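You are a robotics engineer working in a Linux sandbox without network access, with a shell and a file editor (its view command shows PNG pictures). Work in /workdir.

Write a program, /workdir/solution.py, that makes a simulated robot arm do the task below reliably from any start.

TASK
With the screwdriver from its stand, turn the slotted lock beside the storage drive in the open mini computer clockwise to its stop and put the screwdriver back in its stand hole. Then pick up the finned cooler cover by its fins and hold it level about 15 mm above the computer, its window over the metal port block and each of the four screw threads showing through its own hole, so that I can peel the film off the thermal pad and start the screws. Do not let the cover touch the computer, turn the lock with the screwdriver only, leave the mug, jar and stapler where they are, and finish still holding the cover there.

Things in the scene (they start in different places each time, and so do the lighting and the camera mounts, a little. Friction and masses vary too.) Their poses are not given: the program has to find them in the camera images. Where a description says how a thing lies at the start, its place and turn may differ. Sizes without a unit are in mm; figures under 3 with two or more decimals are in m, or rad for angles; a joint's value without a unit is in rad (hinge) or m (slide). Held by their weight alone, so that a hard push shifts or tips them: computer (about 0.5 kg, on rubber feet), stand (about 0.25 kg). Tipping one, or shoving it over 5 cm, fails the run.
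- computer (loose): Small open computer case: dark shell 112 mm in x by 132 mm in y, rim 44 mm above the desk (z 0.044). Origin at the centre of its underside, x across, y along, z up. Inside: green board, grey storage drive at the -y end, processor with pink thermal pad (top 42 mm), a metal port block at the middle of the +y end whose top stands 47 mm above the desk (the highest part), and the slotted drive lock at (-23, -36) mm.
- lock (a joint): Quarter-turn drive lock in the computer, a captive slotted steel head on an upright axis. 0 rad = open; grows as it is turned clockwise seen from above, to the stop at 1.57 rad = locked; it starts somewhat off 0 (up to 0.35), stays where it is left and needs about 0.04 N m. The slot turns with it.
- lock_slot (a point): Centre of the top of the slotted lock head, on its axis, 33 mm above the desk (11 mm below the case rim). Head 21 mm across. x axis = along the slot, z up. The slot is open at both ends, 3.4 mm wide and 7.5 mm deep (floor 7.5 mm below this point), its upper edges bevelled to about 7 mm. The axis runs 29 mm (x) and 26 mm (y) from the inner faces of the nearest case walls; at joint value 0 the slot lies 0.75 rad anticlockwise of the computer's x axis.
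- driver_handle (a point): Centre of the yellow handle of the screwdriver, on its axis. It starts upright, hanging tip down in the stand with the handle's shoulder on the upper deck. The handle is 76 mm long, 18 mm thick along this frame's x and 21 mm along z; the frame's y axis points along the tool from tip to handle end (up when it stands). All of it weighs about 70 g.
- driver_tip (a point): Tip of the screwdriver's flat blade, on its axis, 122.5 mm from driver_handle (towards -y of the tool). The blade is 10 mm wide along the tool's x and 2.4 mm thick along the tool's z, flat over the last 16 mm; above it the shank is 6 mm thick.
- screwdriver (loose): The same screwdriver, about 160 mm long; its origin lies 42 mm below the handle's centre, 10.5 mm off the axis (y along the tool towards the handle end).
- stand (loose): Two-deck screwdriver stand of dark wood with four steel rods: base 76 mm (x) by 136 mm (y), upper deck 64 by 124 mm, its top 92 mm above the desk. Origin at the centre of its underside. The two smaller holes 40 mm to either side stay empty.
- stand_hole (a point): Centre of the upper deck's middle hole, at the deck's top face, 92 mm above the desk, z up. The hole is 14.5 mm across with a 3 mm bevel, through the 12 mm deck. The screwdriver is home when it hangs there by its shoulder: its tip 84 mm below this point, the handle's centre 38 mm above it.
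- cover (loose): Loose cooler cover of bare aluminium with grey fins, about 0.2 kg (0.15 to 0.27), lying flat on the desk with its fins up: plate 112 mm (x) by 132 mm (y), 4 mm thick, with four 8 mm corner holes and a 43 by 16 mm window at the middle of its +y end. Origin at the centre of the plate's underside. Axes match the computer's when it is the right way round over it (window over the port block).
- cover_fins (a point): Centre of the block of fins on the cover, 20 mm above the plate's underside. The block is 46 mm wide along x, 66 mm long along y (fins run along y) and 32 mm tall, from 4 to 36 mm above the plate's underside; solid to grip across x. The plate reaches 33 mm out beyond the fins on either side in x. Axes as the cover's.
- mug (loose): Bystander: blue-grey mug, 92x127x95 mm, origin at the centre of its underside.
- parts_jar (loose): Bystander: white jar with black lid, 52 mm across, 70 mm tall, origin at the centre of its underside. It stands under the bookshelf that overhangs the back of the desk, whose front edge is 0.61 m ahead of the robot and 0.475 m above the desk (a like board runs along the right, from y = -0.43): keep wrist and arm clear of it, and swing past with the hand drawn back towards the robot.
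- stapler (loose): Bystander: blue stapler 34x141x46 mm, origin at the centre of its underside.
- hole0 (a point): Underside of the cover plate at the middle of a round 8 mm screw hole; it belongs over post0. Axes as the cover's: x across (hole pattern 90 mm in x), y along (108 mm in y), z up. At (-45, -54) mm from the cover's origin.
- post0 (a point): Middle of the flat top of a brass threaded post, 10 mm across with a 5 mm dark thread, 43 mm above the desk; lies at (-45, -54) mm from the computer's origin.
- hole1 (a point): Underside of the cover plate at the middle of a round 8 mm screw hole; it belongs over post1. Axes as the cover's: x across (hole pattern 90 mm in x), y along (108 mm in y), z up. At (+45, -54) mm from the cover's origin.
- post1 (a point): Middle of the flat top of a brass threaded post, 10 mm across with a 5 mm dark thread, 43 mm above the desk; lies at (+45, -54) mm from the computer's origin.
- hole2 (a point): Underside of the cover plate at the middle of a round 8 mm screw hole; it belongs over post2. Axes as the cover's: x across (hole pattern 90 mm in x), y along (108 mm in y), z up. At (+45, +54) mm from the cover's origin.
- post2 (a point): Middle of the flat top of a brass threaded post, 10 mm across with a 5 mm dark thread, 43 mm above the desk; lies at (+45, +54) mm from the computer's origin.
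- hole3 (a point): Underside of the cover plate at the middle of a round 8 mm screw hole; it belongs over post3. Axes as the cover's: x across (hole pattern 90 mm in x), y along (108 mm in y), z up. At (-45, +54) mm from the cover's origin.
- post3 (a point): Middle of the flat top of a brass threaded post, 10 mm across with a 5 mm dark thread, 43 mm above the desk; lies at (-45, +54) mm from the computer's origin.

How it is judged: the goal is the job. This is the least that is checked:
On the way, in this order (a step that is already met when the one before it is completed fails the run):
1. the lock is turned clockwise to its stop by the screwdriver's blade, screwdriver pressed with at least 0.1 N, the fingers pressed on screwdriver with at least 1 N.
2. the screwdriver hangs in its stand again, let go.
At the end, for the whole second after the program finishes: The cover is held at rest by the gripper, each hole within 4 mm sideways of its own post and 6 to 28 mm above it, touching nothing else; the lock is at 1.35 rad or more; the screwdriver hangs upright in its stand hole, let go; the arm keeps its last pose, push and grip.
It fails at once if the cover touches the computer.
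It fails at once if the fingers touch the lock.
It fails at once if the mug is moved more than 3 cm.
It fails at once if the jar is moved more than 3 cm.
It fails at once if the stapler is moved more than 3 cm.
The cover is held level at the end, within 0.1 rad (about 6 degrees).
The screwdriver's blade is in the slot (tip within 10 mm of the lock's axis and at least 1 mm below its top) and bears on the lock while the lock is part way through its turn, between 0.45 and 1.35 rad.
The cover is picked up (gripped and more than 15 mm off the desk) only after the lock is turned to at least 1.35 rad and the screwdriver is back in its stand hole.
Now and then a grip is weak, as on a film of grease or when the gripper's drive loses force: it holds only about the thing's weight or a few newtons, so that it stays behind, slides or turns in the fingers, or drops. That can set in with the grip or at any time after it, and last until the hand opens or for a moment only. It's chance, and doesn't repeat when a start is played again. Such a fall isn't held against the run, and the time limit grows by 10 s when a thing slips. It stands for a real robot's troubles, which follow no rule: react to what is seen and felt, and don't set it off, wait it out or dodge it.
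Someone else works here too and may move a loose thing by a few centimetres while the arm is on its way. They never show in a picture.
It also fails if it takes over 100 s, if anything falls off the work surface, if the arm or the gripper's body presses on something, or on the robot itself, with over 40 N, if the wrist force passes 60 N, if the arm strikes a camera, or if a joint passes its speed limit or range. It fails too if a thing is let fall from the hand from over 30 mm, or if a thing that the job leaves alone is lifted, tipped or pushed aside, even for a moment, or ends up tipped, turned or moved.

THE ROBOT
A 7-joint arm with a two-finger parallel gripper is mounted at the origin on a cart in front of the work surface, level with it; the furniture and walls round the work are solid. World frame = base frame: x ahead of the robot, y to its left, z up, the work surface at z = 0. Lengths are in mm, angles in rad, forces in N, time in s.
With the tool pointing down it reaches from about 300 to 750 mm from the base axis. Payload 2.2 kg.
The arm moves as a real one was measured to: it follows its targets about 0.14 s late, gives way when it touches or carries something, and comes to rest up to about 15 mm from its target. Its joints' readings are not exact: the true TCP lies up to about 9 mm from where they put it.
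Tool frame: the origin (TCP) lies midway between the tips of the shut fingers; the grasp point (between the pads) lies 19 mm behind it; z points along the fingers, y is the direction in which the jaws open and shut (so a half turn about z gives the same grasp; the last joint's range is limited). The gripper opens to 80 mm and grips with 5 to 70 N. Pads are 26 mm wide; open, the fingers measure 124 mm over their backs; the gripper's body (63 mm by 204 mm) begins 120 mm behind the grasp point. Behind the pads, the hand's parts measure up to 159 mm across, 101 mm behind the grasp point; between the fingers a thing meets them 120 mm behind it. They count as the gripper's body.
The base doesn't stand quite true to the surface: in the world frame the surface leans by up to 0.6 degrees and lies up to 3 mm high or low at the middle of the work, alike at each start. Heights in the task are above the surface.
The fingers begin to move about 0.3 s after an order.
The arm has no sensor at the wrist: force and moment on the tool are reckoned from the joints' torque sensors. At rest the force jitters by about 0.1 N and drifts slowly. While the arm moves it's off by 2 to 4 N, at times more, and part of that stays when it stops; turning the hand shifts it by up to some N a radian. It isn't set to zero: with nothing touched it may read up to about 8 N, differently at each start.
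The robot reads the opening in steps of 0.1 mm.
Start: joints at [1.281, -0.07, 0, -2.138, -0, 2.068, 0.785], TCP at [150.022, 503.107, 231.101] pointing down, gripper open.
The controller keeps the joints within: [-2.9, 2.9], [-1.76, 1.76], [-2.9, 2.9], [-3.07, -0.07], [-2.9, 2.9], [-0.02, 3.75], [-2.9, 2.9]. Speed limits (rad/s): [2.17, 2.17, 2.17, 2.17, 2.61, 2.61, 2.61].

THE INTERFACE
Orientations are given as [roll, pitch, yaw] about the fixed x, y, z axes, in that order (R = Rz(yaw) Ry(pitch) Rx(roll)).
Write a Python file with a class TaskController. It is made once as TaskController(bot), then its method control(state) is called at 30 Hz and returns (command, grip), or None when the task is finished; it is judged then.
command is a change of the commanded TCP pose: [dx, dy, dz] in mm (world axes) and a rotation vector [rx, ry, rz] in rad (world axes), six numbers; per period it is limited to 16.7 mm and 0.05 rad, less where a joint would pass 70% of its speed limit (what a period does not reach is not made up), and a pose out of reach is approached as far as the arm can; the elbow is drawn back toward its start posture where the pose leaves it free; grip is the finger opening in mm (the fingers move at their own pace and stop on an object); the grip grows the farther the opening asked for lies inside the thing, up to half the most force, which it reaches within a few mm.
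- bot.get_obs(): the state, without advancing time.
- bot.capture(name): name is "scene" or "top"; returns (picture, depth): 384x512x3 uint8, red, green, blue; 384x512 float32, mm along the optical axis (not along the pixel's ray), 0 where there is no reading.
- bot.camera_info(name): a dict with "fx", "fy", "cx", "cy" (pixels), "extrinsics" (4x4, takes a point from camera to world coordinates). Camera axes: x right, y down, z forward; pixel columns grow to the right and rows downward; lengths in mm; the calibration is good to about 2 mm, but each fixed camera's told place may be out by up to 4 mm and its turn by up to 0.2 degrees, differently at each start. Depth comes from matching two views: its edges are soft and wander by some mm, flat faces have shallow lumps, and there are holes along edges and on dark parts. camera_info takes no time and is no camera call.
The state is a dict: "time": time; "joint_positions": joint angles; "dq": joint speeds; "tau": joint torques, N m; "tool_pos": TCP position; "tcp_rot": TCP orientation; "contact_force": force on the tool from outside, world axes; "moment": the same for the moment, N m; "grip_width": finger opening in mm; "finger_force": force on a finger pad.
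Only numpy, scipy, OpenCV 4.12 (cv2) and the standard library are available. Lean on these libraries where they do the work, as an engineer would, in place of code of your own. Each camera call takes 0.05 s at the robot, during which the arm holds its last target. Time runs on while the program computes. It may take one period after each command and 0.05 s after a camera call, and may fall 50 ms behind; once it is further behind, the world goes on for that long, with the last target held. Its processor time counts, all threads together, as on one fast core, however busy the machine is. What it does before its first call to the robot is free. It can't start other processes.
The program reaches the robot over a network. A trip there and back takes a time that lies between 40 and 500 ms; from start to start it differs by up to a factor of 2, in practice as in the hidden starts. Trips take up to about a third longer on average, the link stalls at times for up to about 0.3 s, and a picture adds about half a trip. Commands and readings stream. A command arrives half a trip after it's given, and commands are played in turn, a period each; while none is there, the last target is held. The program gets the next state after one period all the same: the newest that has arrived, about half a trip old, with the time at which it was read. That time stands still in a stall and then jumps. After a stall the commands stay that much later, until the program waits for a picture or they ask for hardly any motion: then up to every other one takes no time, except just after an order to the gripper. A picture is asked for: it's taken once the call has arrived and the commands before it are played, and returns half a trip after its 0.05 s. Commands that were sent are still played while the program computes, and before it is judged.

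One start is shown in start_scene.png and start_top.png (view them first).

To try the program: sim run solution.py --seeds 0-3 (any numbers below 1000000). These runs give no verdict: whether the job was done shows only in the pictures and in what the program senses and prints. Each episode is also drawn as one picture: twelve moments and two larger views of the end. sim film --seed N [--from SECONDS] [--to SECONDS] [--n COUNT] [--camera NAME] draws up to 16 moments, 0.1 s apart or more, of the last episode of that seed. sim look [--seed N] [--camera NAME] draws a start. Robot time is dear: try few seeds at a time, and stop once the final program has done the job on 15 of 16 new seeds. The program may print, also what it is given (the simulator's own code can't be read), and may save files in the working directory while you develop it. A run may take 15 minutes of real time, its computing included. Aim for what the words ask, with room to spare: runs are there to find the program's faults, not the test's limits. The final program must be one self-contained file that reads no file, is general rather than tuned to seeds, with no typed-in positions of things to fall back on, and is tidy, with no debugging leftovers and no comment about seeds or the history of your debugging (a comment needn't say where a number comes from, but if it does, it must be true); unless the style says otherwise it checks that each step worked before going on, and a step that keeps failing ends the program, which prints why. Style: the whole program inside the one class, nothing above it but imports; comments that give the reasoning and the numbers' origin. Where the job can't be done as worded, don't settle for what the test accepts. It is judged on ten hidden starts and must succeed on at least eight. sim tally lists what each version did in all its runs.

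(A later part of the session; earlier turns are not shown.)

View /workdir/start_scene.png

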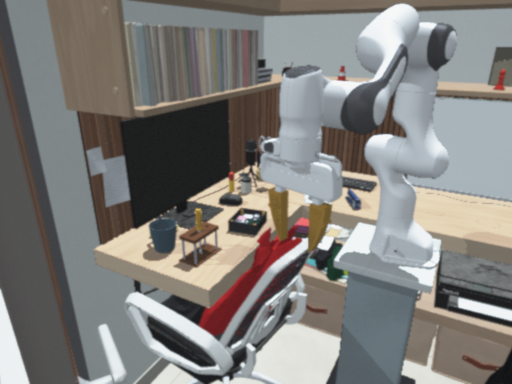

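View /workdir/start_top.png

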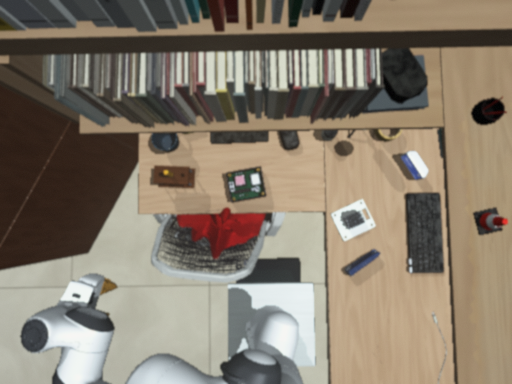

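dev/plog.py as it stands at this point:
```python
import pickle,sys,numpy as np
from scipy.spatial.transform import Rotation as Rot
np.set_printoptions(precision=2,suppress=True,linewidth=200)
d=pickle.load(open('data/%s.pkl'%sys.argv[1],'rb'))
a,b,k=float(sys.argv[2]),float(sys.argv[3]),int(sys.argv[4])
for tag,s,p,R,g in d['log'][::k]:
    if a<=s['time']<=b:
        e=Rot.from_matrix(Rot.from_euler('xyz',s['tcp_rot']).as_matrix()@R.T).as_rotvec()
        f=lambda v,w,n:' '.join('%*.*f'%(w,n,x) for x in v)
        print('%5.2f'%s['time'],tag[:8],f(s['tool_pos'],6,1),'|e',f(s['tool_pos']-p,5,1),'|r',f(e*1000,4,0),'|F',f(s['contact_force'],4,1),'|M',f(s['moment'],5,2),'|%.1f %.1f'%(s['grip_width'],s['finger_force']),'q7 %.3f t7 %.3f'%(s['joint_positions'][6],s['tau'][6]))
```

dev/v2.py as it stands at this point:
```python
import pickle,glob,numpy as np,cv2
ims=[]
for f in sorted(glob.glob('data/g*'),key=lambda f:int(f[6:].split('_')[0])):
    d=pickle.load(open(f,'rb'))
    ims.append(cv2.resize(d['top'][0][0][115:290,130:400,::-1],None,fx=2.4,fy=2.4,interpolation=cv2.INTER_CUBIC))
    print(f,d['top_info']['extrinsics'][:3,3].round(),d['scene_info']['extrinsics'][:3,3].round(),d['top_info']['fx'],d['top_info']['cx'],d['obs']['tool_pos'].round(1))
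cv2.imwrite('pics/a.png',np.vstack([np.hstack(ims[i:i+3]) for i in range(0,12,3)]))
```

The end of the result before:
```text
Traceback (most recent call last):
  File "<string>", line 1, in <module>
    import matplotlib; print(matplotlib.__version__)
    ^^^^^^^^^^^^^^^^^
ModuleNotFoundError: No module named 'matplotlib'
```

```bash
cd /workdir; cat > dev/v3.py <<'E'
import pickle,sys,numpy as np,cv2
d=pickle.load(open('data/%s.pkl'%sys.argv[1],'rb'))
sel=sys.argv[2].split(',') if len(sys.argv)>2 else None
H=int(sys.argv[3]) if len(sys.argv)>3 else 45
ims=[]
for n,a,s in d['pics']:
    if sel and n not in sel and sel!=['all']: continue
    row=[]
    for c in ('top','scene'):
        if c not in a: continue
        I=d['info'][c];T=np.linalg.inv(I['extrinsics']);P=T[:3,:3]@s['tool_pos']+T[:3,3]
        u,v=I['fx']*P[0]/P[2]+I['cx'],I['fy']*P[1]/P[2]+I['cy']
        im=cv2.getRectSubPix(a[c][0][...,::-1].copy(),(2*H+1,2*H+1),(round(u),round(v)))
        im=cv2.resize(im,(480,480),interpolation=cv2.INTER_CUBIC)
        k=480/(2*H+1)
        cv2.circle(im,(int(240+(u-round(u))*k),int(240+(v-round(v))*k)),2,(255,0,255),-1)
        cv2.putText(im,n,(5,20),0,.7,(0,0,255),2); row.append(im)
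    ims+=row
while len(ims)%4: ims.append(ims[0]*0)
cv2.imwrite('pics/a.png',np.vstack([np.hstack(ims[i:i+4]) for i in range(0,len(ims),4)]))
E
python3 dev/v3.py e1 hover,yaw0,t-,shut,c0,c+,c-,r0
```

View /workdir/pics/a.png

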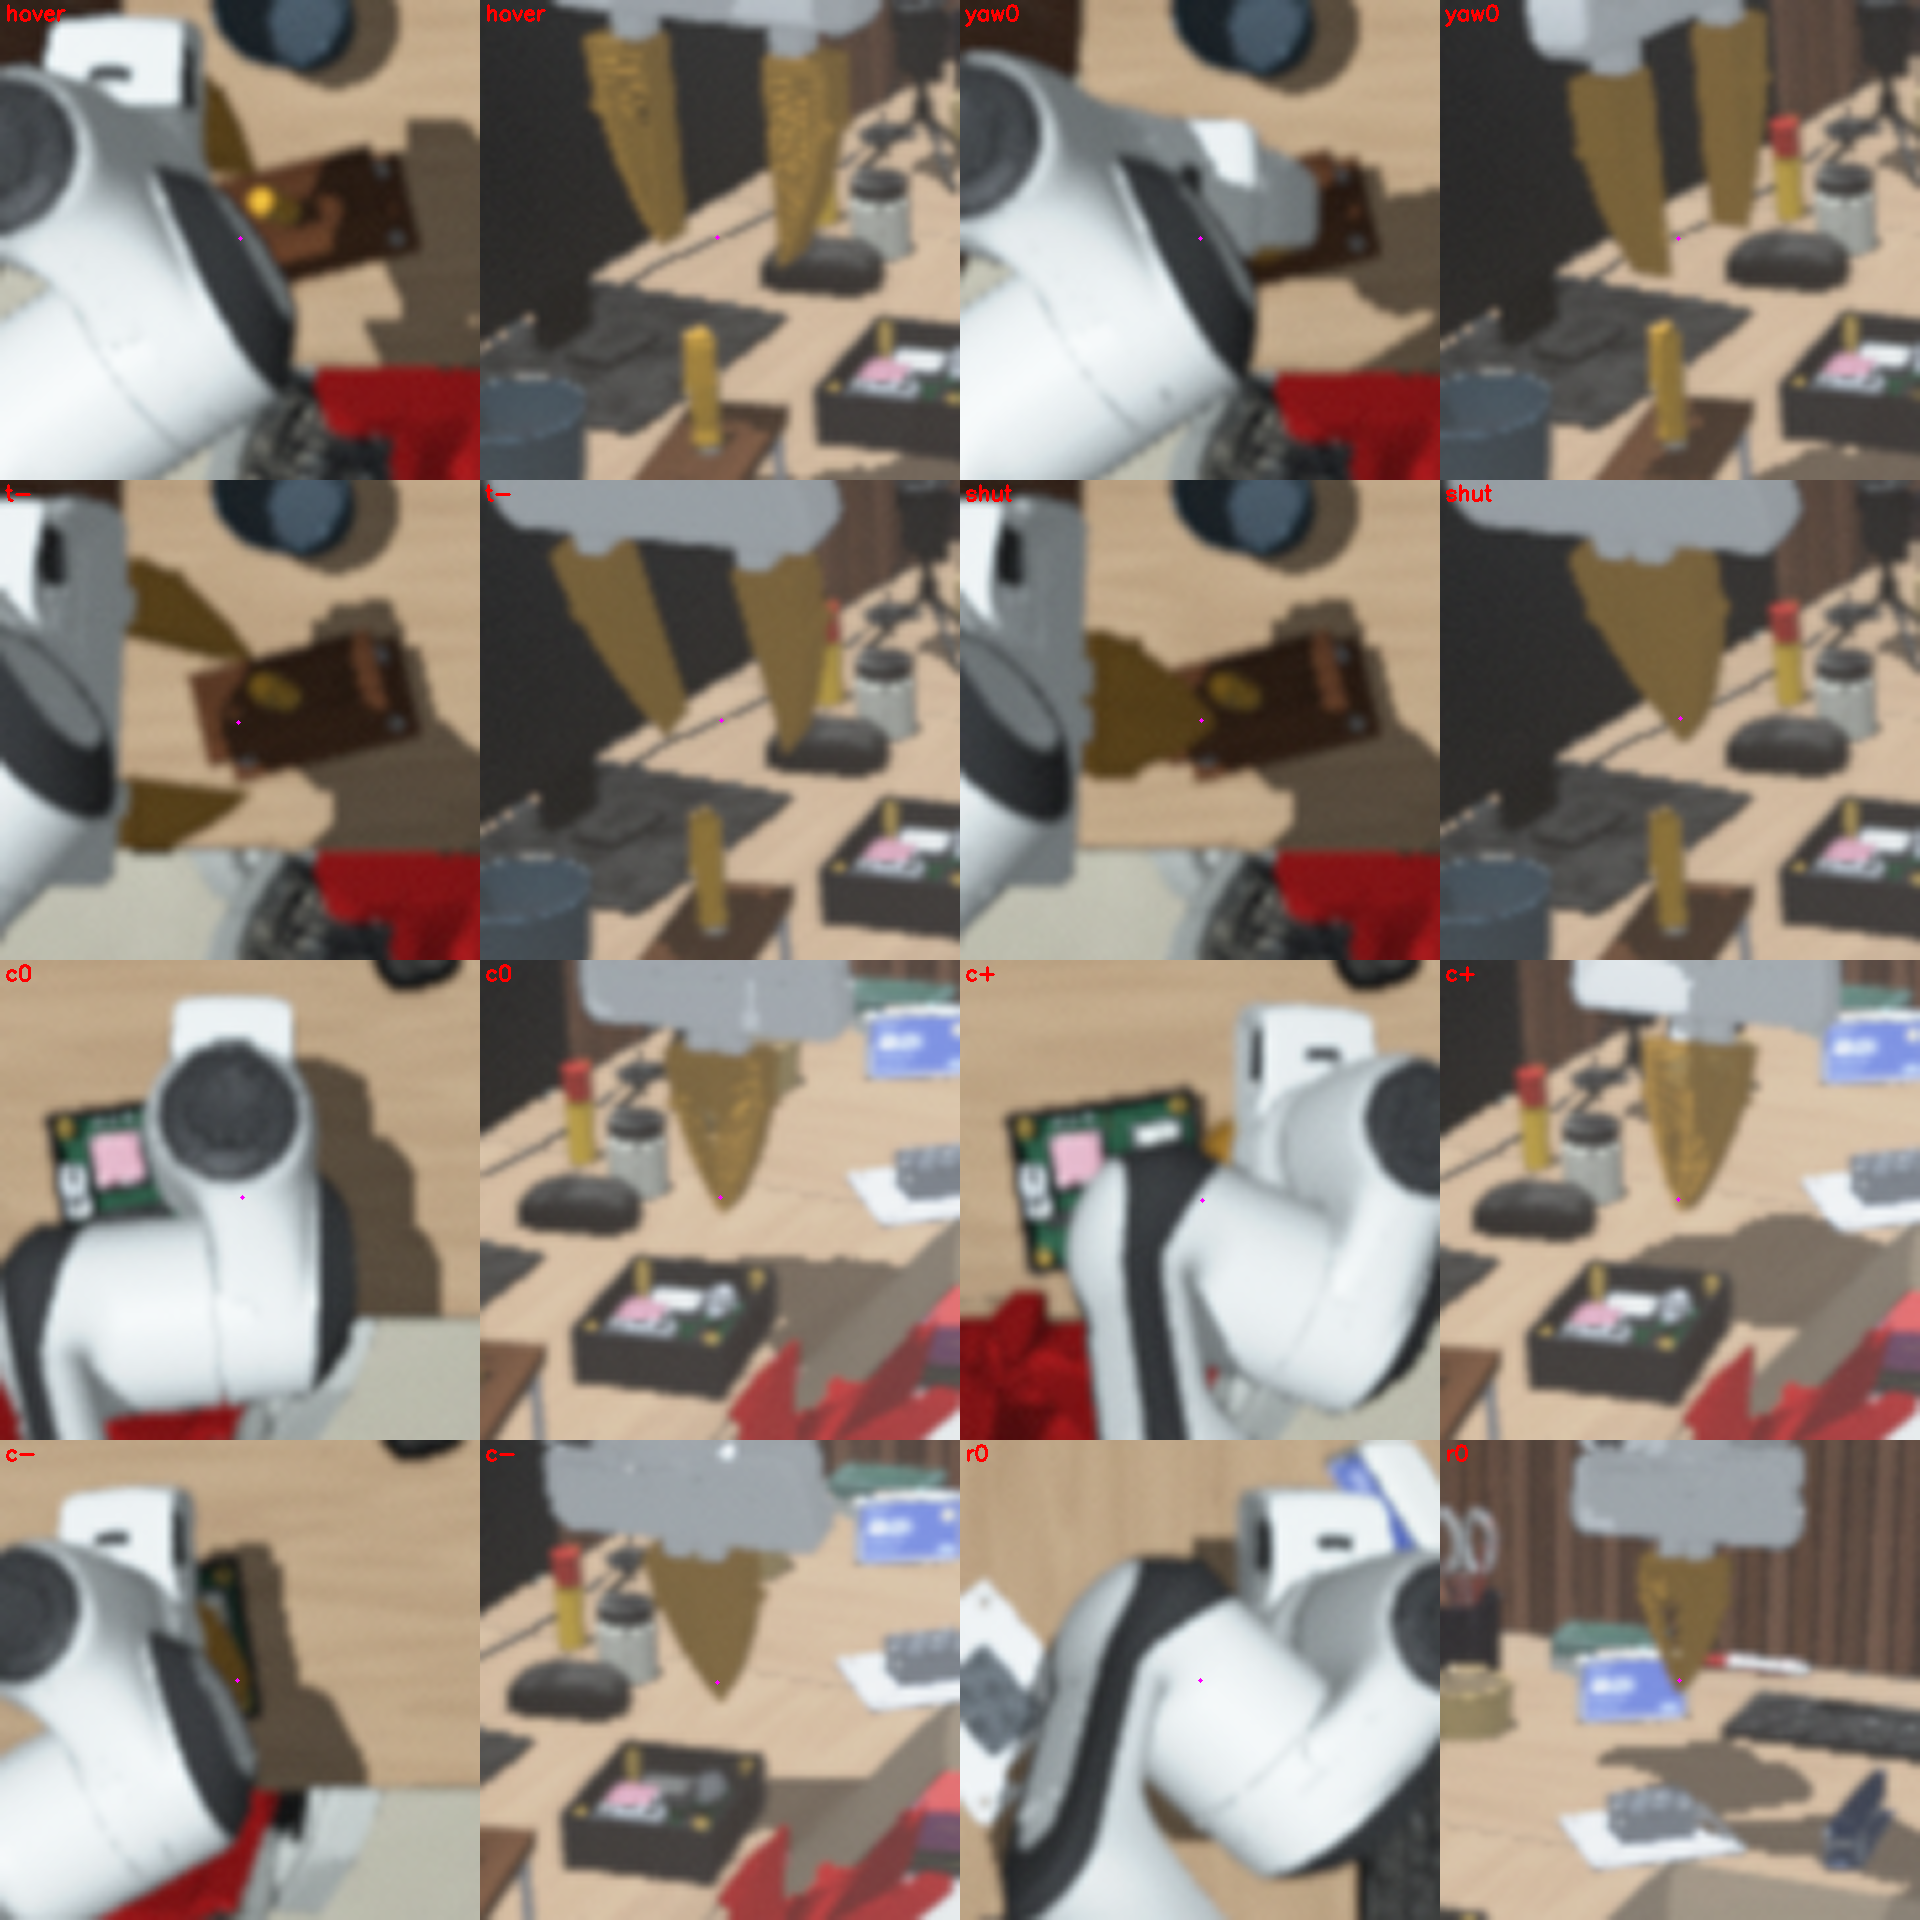

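```bash
cd /workdir; cat > dev/v4.py <<'E'
import pickle,glob,numpy as np,cv2
np.set_printoptions(precision=2,suppress=True,linewidth=220)
d=pickle.load(open(glob.glob('data/g1_*')[0],'rb'))
for k in (0,1):
  im=d['top'][k][0].astype(float)
  # cover top edge
  b=im[172:186,233:263,2]
  print(((b-b[0])/(b[-1]-b[0]+1e-9))[:11].sum(0) if 0 else ((b[:11]-b[0])/(b[10]-b[0])).sum(0))
print(b.astype(int))
b=im[200:216,160:205,2]; print(b.astype(int)[:,::2])
b=im[150:164,312:342,0]; print(b.astype(int))
E
python3 dev/v4.py
cat > dev/kin.py <<'E'
import numpy as np
DH=[(0,333,0),(0,0,-1),(0,316,1),(82.5,0,1),(-82.5,384,-1),(0,0,1),(88,0,1)]
def frames(q):
    T=np.eye(4);o=[]
    for (a,d,s),t in zip(DH,q):
        ca,sa=(1,0) if s==0 else (0,s);c,n=np.cos(t),np.sin(t)
        T=T@np.array([[c,-n,0,a],[n*ca,c*ca,-sa,-sa*d],[n*sa,c*sa,ca,ca*d],[0,0,0,1]]);o.append(T)
    return o
def jac(q,p):
    F=frames(q)
    return np.array([np.r_[np.cross(T[:3,2],p-T[:3,3]),T[:3,2]] for T in F]).T
E
cat > dev/k1.py <<'E'
import pickle,numpy as np,sys
sys.path.insert(0,'dev');from kin import *
from scipy.spatial.transform import Rotation as Rot
np.set_printoptions(precision=3,suppress=True,linewidth=220)
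d=pickle.load(open('data/e1.pkl','rb'))
for tag,s,p,R,g in d['log'][::100]:
    T=frames(s['joint_positions'])[-1]
    print(T[:3,:3].T@(s['tool_pos']-T[:3,3]),Rot.from_matrix(T[:3,:3].T@Rot.from_euler('xyz',s['tcp_rot']).as_matrix()).as_rotvec())
for tag,s,p,R,g in d['log'][75:390:6]:
    e=np.r_[p-s['tool_pos'],Rot.from_matrix(R@Rot.from_euler('xyz',s['tcp_rot']).as_matrix().T).as_rotvec()]
    print('%.2f'%s['time'],(s['joint_positions']-d['log'][75][1]['joint_positions'])*1000,(np.linalg.pinv(jac(s['joint_positions'],s['tool_pos']))@e*1000).round(1),s['tau'].round(2))
E
python3 dev/k1.py
```

```text
[3.88 3.62 3.37 3.45 3.38 3.39 3.29 3.25 3.01 3.2  3.42 3.46 3.43 3.43 3.67 4.01 3.96 3.95 3.92 4.01 3.88 3.94 4.15 4.09 4.04 4.11 4.3  4.59 4.87 4.69]
[4.1  3.49 3.49 3.39 3.39 3.39 3.37 3.2  3.09 3.23 3.26 3.39 3.43 3.48 3.62 3.83 3.93 3.95 3.97 3.94 3.97 4.   4.14 4.11 4.07 4.08 4.23 4.48 4.9  4.7 ]
[[148 150 150 153 153 154 154 155 155 154 156 155 154 154 153 152 152 151 150 151 150 150 149 150 151 151 151 150 148 149]
 [149 150 152 153 154 155 155 155 155 155 155 154 153 153 153 150 151 150 148 149 148 148 147 147 147 147 147 144 145 146]
 [149 151 152 153 154 154 154 155 154 154 155 154 153 152 151 150 150 148 148 147 146 145 145 143 144 143 142 143 142 142]
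 [152 151 153 152 151 153 151 151 152 153 153 151 150 150 150 147 147 146 146 147 145 144 142 142 141 141 140 140 141 141]
 [150 148 150 148 148 149 148 148 149 149 149 148 147 147 146 146 146 145 144 144 145 143 144 143 143 143 145 144 146 148]
 [145 145 146 146 146 145 146 147 147 146 147 148 147 149 148 148 150 147 149 148 149 152 153 156 159 157 160 163 166 168]
 [155 156 157 163 162 162 162 159 156 158 163 167 167 168 171 179 181 181 181 182 182 185 191 193 194 194 199 202 205 206]
 [192 195 198 204 206 206 206 201 194 198 206 210 210 211 217 227 230 231 230 230 229 231 232 233 232 233 232 231 229 232]
 [229 233 236 237 237 238 238 236 235 235 237 238 238 239 240 242 243 243 243 243 243 242 243 243 243 243 239 230 224 232]
 [231 240 245 246 246 246 246 245 245 245 245 245 245 245 245 245 245 245 246 245 245 245 245 245 245 244 239 221 207 226]
 [219 238 246 247 248 247 247 247 247 247 247 247 246 246 246 246 246 245 246 245 245 245 245 245 245 244 239 227 218 230]
 [223 240 247 248 248 247 248 247 247 247 247 247 247 247 246 246 246 246 246 245 245 245 245 245 245 245 243 238 236 238]
 [239 245 247 248 248 248 248 248 248 248 247 247 247 247 247 246 246 246 246 246 245 245 245 245 245 244 244 243 242 243]
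 [247 248 248 248 248 248 248 248 248 248 248 248 247 247 247 247 246 246 246 245 243 242 243 244 245 245 244 244 244 244]]
[[143  98  48  51  52  51  54  62  57  57  57  66  70  71  68  68  70  68  71 105 124 124 125]
 [144 111  75  83  86  85  90  99 100  99  99 115 120 118 116 117 118 116 119 134 145 146 145]
 [147 133 120 126 126 125 127 135 135 134 133 142 145 144 144 144 143 144 143 148 151 150 149]
 [151 148 147 149 150 149 150 151 150 148 148 148 150 150 149 151 151 148 149 149 149 148 148]
 [154 155 155 156 157 155 157 154 153 151 150 151 149 150 150 150 151 151 152 149 147 145 143]
 [155 154 155 156 155 155 154 153 152 151 151 151 152 152 152 153 154 151 152 150 145 143 140]
 [152 153 152 154 153 153 153 152 150 151 151 151 153 152 154 154 154 154 152 150 147 144 141]
 [149 151 152 151 151 151 152 152 152 152 151 152 153 154 153 153 153 152 151 149 147 145 142]
 [149 151 152 152 153 153 153 154 154 153 153 154 151 151 152 149 150 147 148 146 145 142 142]
 [153 152 154 154 156 154 154 154 154 152 154 150 149 147 145 146 144 144 142 143 144 142 143]
 [155 154 154 155 157 154 152 152 149 147 147 148 145 144 144 144 143 143 143 144 144 144 143]
 [154 152 151 150 151 150 147 147 146 144 145 145 145 144 144 145 145 144 145 143 144 145 143]
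 [147 143 142 141 145 142 142 142 144 145 147 143 142 142 139 139 139 137 137 131 129 133 128]
 [121 121 144 136 140 131 131 138 138 136 141 131 124 124 119 113 110 111 109  99  95  99  94]
 [101 108 169 143 137 109 107 124 108  98 103  92  85  85  79  70  68  69  65  57  52  53  49]
 [106 121 189 149 133  87  80  96  66  52  54  48  42  42  37  33  32  34  31  28  24  25  25]]
[[213 213 212 210 210 210 210 205 189 174 195 207 210 208 209 211 211 207 203 202 203 203 201 200 197 199 199 202 205 206]
 [214 213 211 211 212 211 211 209 190 174 194 209 208 209 209 210 210 207 202 200 202 203 202 200 199 198 200 202 204 206]
 [211 211 211 211 212 214 214 209 190 170 193 207 208 208 209 210 209 207 203 200 202 203 201 200 200 199 199 201 205 208]
 [210 210 211 212 213 214 214 210 191 170 192 207 209 208 208 210 209 205 202 200 201 203 201 200 199 199 200 201 205 207]
 [211 210 211 212 212 213 213 210 192 172 193 209 208 208 210 210 209 206 201 199 201 202 202 200 198 199 199 202 205 208]
 [211 211 211 211 211 212 212 208 192 179 197 211 208 209 210 210 209 205 201 199 200 200 200 199 199 199 201 202 205 207]
 [210 211 211 211 210 211 211 208 192 181 202 211 208 207 209 209 209 207 203 199 201 202 202 200 200 201 201 202 203 207]
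 [203 202 203 204 204 203 203 199 186 174 196 205 201 202 204 208 209 205 202 199 200 202 201 200 199 201 201 204 204 206]
 [170 175 174 174 173 173 172 169 154 144 164 174 174 172 181 190 194 191 188 185 185 188 186 184 185 187 189 189 192 193]
 [126 130 122 115 115 114 114 113 100  92 103 115 115 117 127 140 144 141 140 137 137 138 138 136 137 142 142 144 147 148]
 [123 126  92  61  53  56  61  58  54  50  54  61  61  58  61  68  72  71  69  69  69  69  68  68  68  73  74  79 102 123]
 [157 155 104  47  29  51  70  62  55  62  57  61  57  37  28  32  28  27  24  24  23  23  24  23  24  27  31  62 125 169]
 [172 173 117  47  32  68  93  77  71  83  73  76  69  42  29  35  29  22  19  19  18  17  17  18  18  18  33  82 157 198]
 [142 145  91  35  31  66  90  78  76  83  78  77  70  50  41  39  34  26  22  24  23  24  25  25  25  26  40  81 137 165]]
[ -0.   -0.  312.3] [ 0.    -0.    -0.785]
[  0.   -0.  312.3] [ 0.     0.    -0.785]
[  0.   -0.  312.3] [ 0.     0.    -0.785]
[  0.   -0.  312.3] [ 0.     0.    -0.785]
[ -0.   -0.  312.3] [ 0.    -0.    -0.785]
[ -0.   -0.  312.3] [ 0.    -0.    -0.785]
[  0.   -0.  312.3] [ 0.     0.    -0.785]
[  0.   -0.  312.3] [ 0.     0.    -0.785]
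[  0.   -0.  312.3] [ 0.     0.    -0.785]
2.88 [0. 0. 0. 0. 0. 0. 0.] [ -6.1  12.6   0.2  27.2  18.6 -21.7 -19. ] [ -1.75 -36.63  -0.71  25.87   0.96   2.51  -0.29]
3.06 [-14.014   0.005  13.782   0.299   0.01   -0.004  -0.008] [ -5.2  12.1   0.3  26.9  16.  -21.7 -17.2] [ -1.35 -36.72  -0.28  25.43   0.88   2.12  -0.35]
3.27 [-28.569  -0.001  28.531   0.64    0.001  -0.002   0.004] [ -4.5  11.7   0.3  26.6  13.3 -21.7 -15.3] [ -1.23 -36.49  -0.07  25.29   0.82   2.21  -0.26]
3.48 [-41.63   -0.002  42.232   0.965   0.022  -0.001   0.002] [ -4.1  11.3  -0.   26.3  10.8 -21.6 -13.6] [ -1.88 -36.38  -0.7   25.42   0.51   2.47  -0.24]
3.68 [-53.772  -0.007  54.839   1.234   0.008  -0.008  -0.002] [ -3.6  10.9  -0.2  26.    8.5 -21.6 -12. ] [ -2.11 -36.96  -0.9   25.83   0.36   2.42  -0.24]
4.31 [-71.258   0.001  72.86    1.64    0.008  -0.006   0.001] [ -4.1  14.6  -1.1  31.    6.1 -22.9 -11.9] [ -2.21 -37.06  -0.71  25.91   0.24   2.46  -0.27]
4.52 [-76.68    0.005  77.818   2.881   0.004  -0.533   0.002] [ -5.1  19.4  -1.7  36.4   6.1 -24.1 -13.8] [ -2.02 -36.38  -0.62  25.79   0.19   2.5   -0.24]
4.72 [-86.946   1.436  86.248   6.76    0.008  -2.083  -0.001] [ -5.1  22.8  -1.5  39.2   5.3 -24.2 -15.1] [ -2.26 -36.04  -0.86  25.42   0.03   2.5   -0.31]
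4.91 [-96.357   5.501  93.965  12.36    0.002  -3.409  -0.016] [ -5.1  23.6  -1.5  40.3   4.5 -24.6 -16.4] [ -2.28 -37.02  -0.85  26.16  -0.01   2.58  -0.36]
5.12 [-106.412   11.194  102.347   19.646    0.009   -5.051   -0.005] [ -5.1  22.7  -1.5  39.8   3.5 -24.8 -17.6] [ -2.08 -37.13  -0.65  26.08   0.03   2.64  -0.34]
5.33 [-115.22    16.235  109.519   26.481    0.002   -6.827   -0.   ] [ -4.   18.4  -0.8  34.3   2.  -23.4 -16.9] [ -2.24 -37.73  -0.78  26.23  -0.08   2.58  -0.38]
5.51 [-122.391   19.289  115.956   30.502    0.011   -7.822    0.003] [ -3.1  15.3  -0.4  30.3   0.6 -22.4 -15.9] [ -1.88 -37.46  -0.33  25.95  -0.04   2.59  -0.38]
5.72 [-129.071   19.878  123.094   31.382    0.008   -8.137   -0.009] [ -2.5  12.9  -0.4  27.2  -1.1 -21.5 -14.1] [ -1.58 -37.51  -0.07  25.98   0.09   2.53  -0.35]
5.92 [-135.113   19.881  129.731   31.495    0.008   -8.284   -0.004] [ -1.    7.8   0.1  20.4  -3.1 -19.6 -10.9] [ -1.52 -37.73   0.06  25.75   0.02   2.54  -0.33]
6.12 [-139.48    19.863  135.809   31.504    0.008   -8.712   -0.001] [ -0.1   2.7   0.1  13.7  -4.8 -17.4  -7.9] [ -2.23 -38.44  -0.67  25.56  -0.34   2.31  -0.33]
6.32 [-143.242   19.875  141.768   31.492    0.002   -9.188   -0.004] [  0.4  -2.3  -0.2   7.   -6.4 -15.1  -4.9] [ -2.02 -38.31  -0.41  24.87  -0.29   2.22  -0.2 ]
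6.52 [-146.754   19.875  147.22    31.489    0.008   -9.689    0.   ] [  1.   -7.4  -0.3   0.3  -7.8 -12.9  -2.1] [ -1.82 -38.08  -0.12  24.29  -0.28   2.21  -0.19]
6.70 [-149.653   19.878  151.877   31.497   -0.     -10.155    0.001] [  1.2 -10.7  -0.6  -4.1  -8.9 -11.2  -0.1] [ -2.32 -38.44  -0.55  23.94  -0.5    2.04  -0.24]
6.92 [-152.877   19.874  157.046   31.49     0.008  -10.597   -0.002] [  0.4 -10.8  -1.6  -4.1  -9.6 -10.8   0.4] [ -2.94 -38.5   -1.16  24.01  -0.72   2.22  -0.13]
7.12 [-156.291   19.869  160.754   31.494    0.012  -10.612    0.004] [  0.5 -10.8  -1.7  -4.2 -10.3 -10.8   0.9] [ -2.89 -38.62  -1.11  24.29  -0.77   2.4   -0.17]
7.33 [-159.752   19.875  164.144   31.507    0.002  -10.615    0.008] [  2.   -7.9  -0.7  -0.2 -10.9 -11.8   3.5] [ -2.59 -38.86  -0.81  24.4   -0.72   2.32  -0.08]
7.52 [-162.093   19.876  167.784   31.501   -0.002  -10.62     0.001] [  3.   -4.4  -0.2   4.6 -11.4 -13.    6.6] [ -1.95 -38.5   -0.13  24.09  -0.51   2.01  -0.09]
7.71 [-163.091   19.877  171.586   31.497    0.001  -10.619   -0.006] [  3.2  -0.9  -0.4   9.4 -11.8 -14.2   9.6] [ -2.07 -38.77  -0.18  24.37  -0.48   1.88  -0.02]
7.92 [-163.968   19.876  175.276   31.491    0.008  -10.62     0.007] [  3.4   2.6  -0.6  14.2 -12.3 -15.4  12.6] [ -1.71 -38.14   0.18  24.16  -0.38   1.74   0.02]
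8.12 [-164.808   19.883  178.749   31.497    0.008  -10.611   -0.008] [  3.7   6.1  -0.8  19.  -12.8 -16.7  15.7] [ -1.91 -37.72  -0.01  24.36  -0.53   1.91   0.08]
8.32 [-165.291   19.869  181.714   31.496    0.007  -10.61     0.001] [  2.8   6.7  -1.8  19.8 -13.1 -16.9  16.3] [ -1.99 -37.    -0.1   24.78  -0.57   2.48   0.23]
8.53 [-166.178   19.87   184.131   31.497    0.013  -10.628   -0.005] [  2.1   6.7  -2.5  19.8 -13.4 -16.9  16.6] [ -1.77 -37.24   0.14  24.95  -0.46   2.45   0.3 ]
8.71 [-167.841   19.872  185.611   31.494    0.004  -10.622    0.004] [  1.8   5.5  -2.8  18.2 -13.7 -16.5  15.9] [ -1.85 -37.3    0.04  24.94  -0.51   2.48   0.29]
8.92 [-169.661   19.878  187.095   31.5     -0.002  -10.623    0.002] [  0.6   1.9  -3.8  13.3 -14.  -15.2  13.4] [ -1.94 -37.37   0.02  24.82  -0.54   2.4    0.25]
9.12 [-172.263   19.875  187.677   31.494    0.01   -10.623    0.001] [  0.1  -1.7  -3.9   8.5 -14.2 -14.   10.8] [ -1.94 -37.9   -0.02  25.39  -0.52   2.84   0.24]
9.32 [-175.385   19.875  188.043   31.498   -0.29   -10.624   -0.001] [  0.1  -5.2  -3.7   3.7 -14.2 -12.8   8.3] [ -2.16 -37.24  -0.26  24.01  -0.75   2.4    0.13]
9.52 [-178.266   19.879  188.47    31.5     -0.748  -10.618    0.003] [ -0.2  -8.7  -3.6  -1.  -14.  -11.5   5.8] [ -1.75 -38.81   0.26  24.78  -0.46   2.36   0.06]
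9.71 [-180.773   19.872  188.823   31.492   -1.146  -10.617   -0.008] [ -0.  -11.1  -3.2  -4.2 -13.8 -10.7   4.1] [ -1.54 -38.71   0.29  24.94  -0.3    2.75   0.06]
9.91 [-183.318   19.878  189.221   31.497   -1.548  -10.618   -0.   ] [  1.1 -11.1  -2.1  -4.2 -13.7 -10.7   4.3] [ -1.43 -37.61   0.47  23.76  -0.43   2.49  -0.02]
10.12 [-185.161   19.872  190.404   31.489   -1.749  -10.617   -0.002] [  1.5 -11.1  -1.8  -4.2 -13.7 -10.7   4.5] [ -1.61 -37.88   0.3   24.08  -0.43   2.65   0.04]
10.32 [-186.151   19.876  191.801   31.495   -1.973  -10.627   -0.002] [  1.3  -9.9  -2.   -6.9 -13.6  -6.8   4.5] [ -1.34 -37.97   0.64  24.12  -0.32   2.67   0.1 ]
10.50 [-187.233   19.875  192.962   31.5     -2.175  -10.622    0.003] [  1.3  -8.4  -2.  -10.1 -13.5  -2.    4.5] [ -1.5  -37.47   0.43  23.63  -0.4    2.65   0.06]
10.72 [-188.446   19.872  194.141   30.718   -2.34   -10.62     0.002] [  1.4  -6.9  -1.9 -12.6 -13.5   2.7   4.6] [ -1.49 -36.48   0.48  22.97  -0.44   2.63   0.07]
10.93 [-189.435   19.875  195.175   27.546   -2.526  -10.616   -0.002] [  1.4  -5.5  -1.9 -12.7 -13.4   7.4   4.6] [ -2.38 -37.23  -0.37  23.46  -0.78   2.8   -0.05]
11.12 [-190.299   19.876  196.09    24.245   -2.687  -10.631   -0.002] [  1.4  -3.9  -1.9 -12.5 -13.3  12.1   4.6] [ -2.06 -37.87  -0.08  24.13  -0.57   3.09  -0.01]
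11.29 [-190.984   19.875  196.786   21.635   -2.786  -10.616   -0.003] [  1.4  -3.7  -1.9 -10.4 -13.3  12.9   4.7] [ -2.41 -38.03  -0.49  24.72  -0.67   3.56   0.03]
11.52 [-191.82    19.881  197.69    19.47    -2.968  -10.164   -0.002] [  1.4  -3.7  -1.9  -8.2 -13.3  12.4   4.9] [ -2.47 -38.03  -0.49  24.36  -0.71   3.28  -0.02]
11.72 [-192.504   19.88   198.403   19.414   -3.064  -10.109   -0.003] [  1.4  -4.2  -1.9  -7.1 -13.4  10.8   5. ] [ -2.55 -37.9   -0.52  24.12  -0.69   3.19  -0.06]
11.93 [-193.16    19.88   199.098   19.407   -3.161  -10.098    0.002] [  1.4  -5.7  -1.9  -3.9 -13.5   6.1   5.2] [ -2.52 -38.26  -0.44  24.45  -0.7    3.14  -0.02]
12.12 [-193.714   19.873  199.712   19.416   -3.255  -10.084    0.007] [  1.4  -7.3  -1.9  -0.8 -13.6   1.4   5.3] [ -2.41 -38.78  -0.43  24.89  -0.66   3.07  -0.06]
12.32 [-194.204   19.879  200.253   19.41    -3.325  -10.093    0.005] [  1.4  -8.8  -2.    2.4 -13.7  -3.3   5.5] [ -2.52 -39.32  -0.58  25.37  -0.75   3.01  -0.01]
12.52 [-194.675   19.876  200.769   19.422   -3.381  -10.1     -0.001] [  1.4 -10.3  -2.    5.6 -13.9  -8.    5.7] [ -2.54 -39.84  -0.5   25.74  -0.68   3.04  -0.07]
12.72 [-195.128   19.883  201.274   19.712   -3.467  -10.096   -0.006] [  1.4 -11.4  -2.    7.4 -13.9 -11.2   5.8] [ -2.48 -40.23  -0.49  25.95  -0.72   2.85  -0.05]
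12.92 [-195.521   19.883  201.705   21.825   -3.515  -10.102   -0.002] [  1.4 -11.3  -2.1   5.3 -13.9 -11.2   5.9] [ -1.82 -39.71   0.16  25.51  -0.46   2.72   0.02]
13.12 [-195.943   19.869  202.139   22.515   -3.567  -10.103    0.002] [  1.5 -11.3  -2.    4.7 -14.  -11.2   5.9] [ -1.53 -39.52   0.48  25.16  -0.42   2.49   0.02]
13.31 [-196.305   19.874  202.51    22.52    -3.637  -10.091   -0.004] [  3.5 -11.5  -4.2   4.4 -13.5 -10.9  38.6] [ -1.51 -39.54   0.51  25.29  -0.36   2.58   0.05]
13.51 [-196.93    19.882  202.574   22.514   -3.637  -10.102    9.443] [ 10.3 -12.  -11.    3.4 -11.9  -9.9 143.1] [ -2.37 -39.23  -0.6   25.13  -0.62   2.66   0.39]
13.72 [-197.124   19.876  202.575   22.512   -3.635  -10.094   98.282] [ 15.8 -12.4 -16.8   2.7 -10.6  -9.1 231. ] [ -0.93 -40.13   0.18  25.22  -0.2    2.24   0.36]
```

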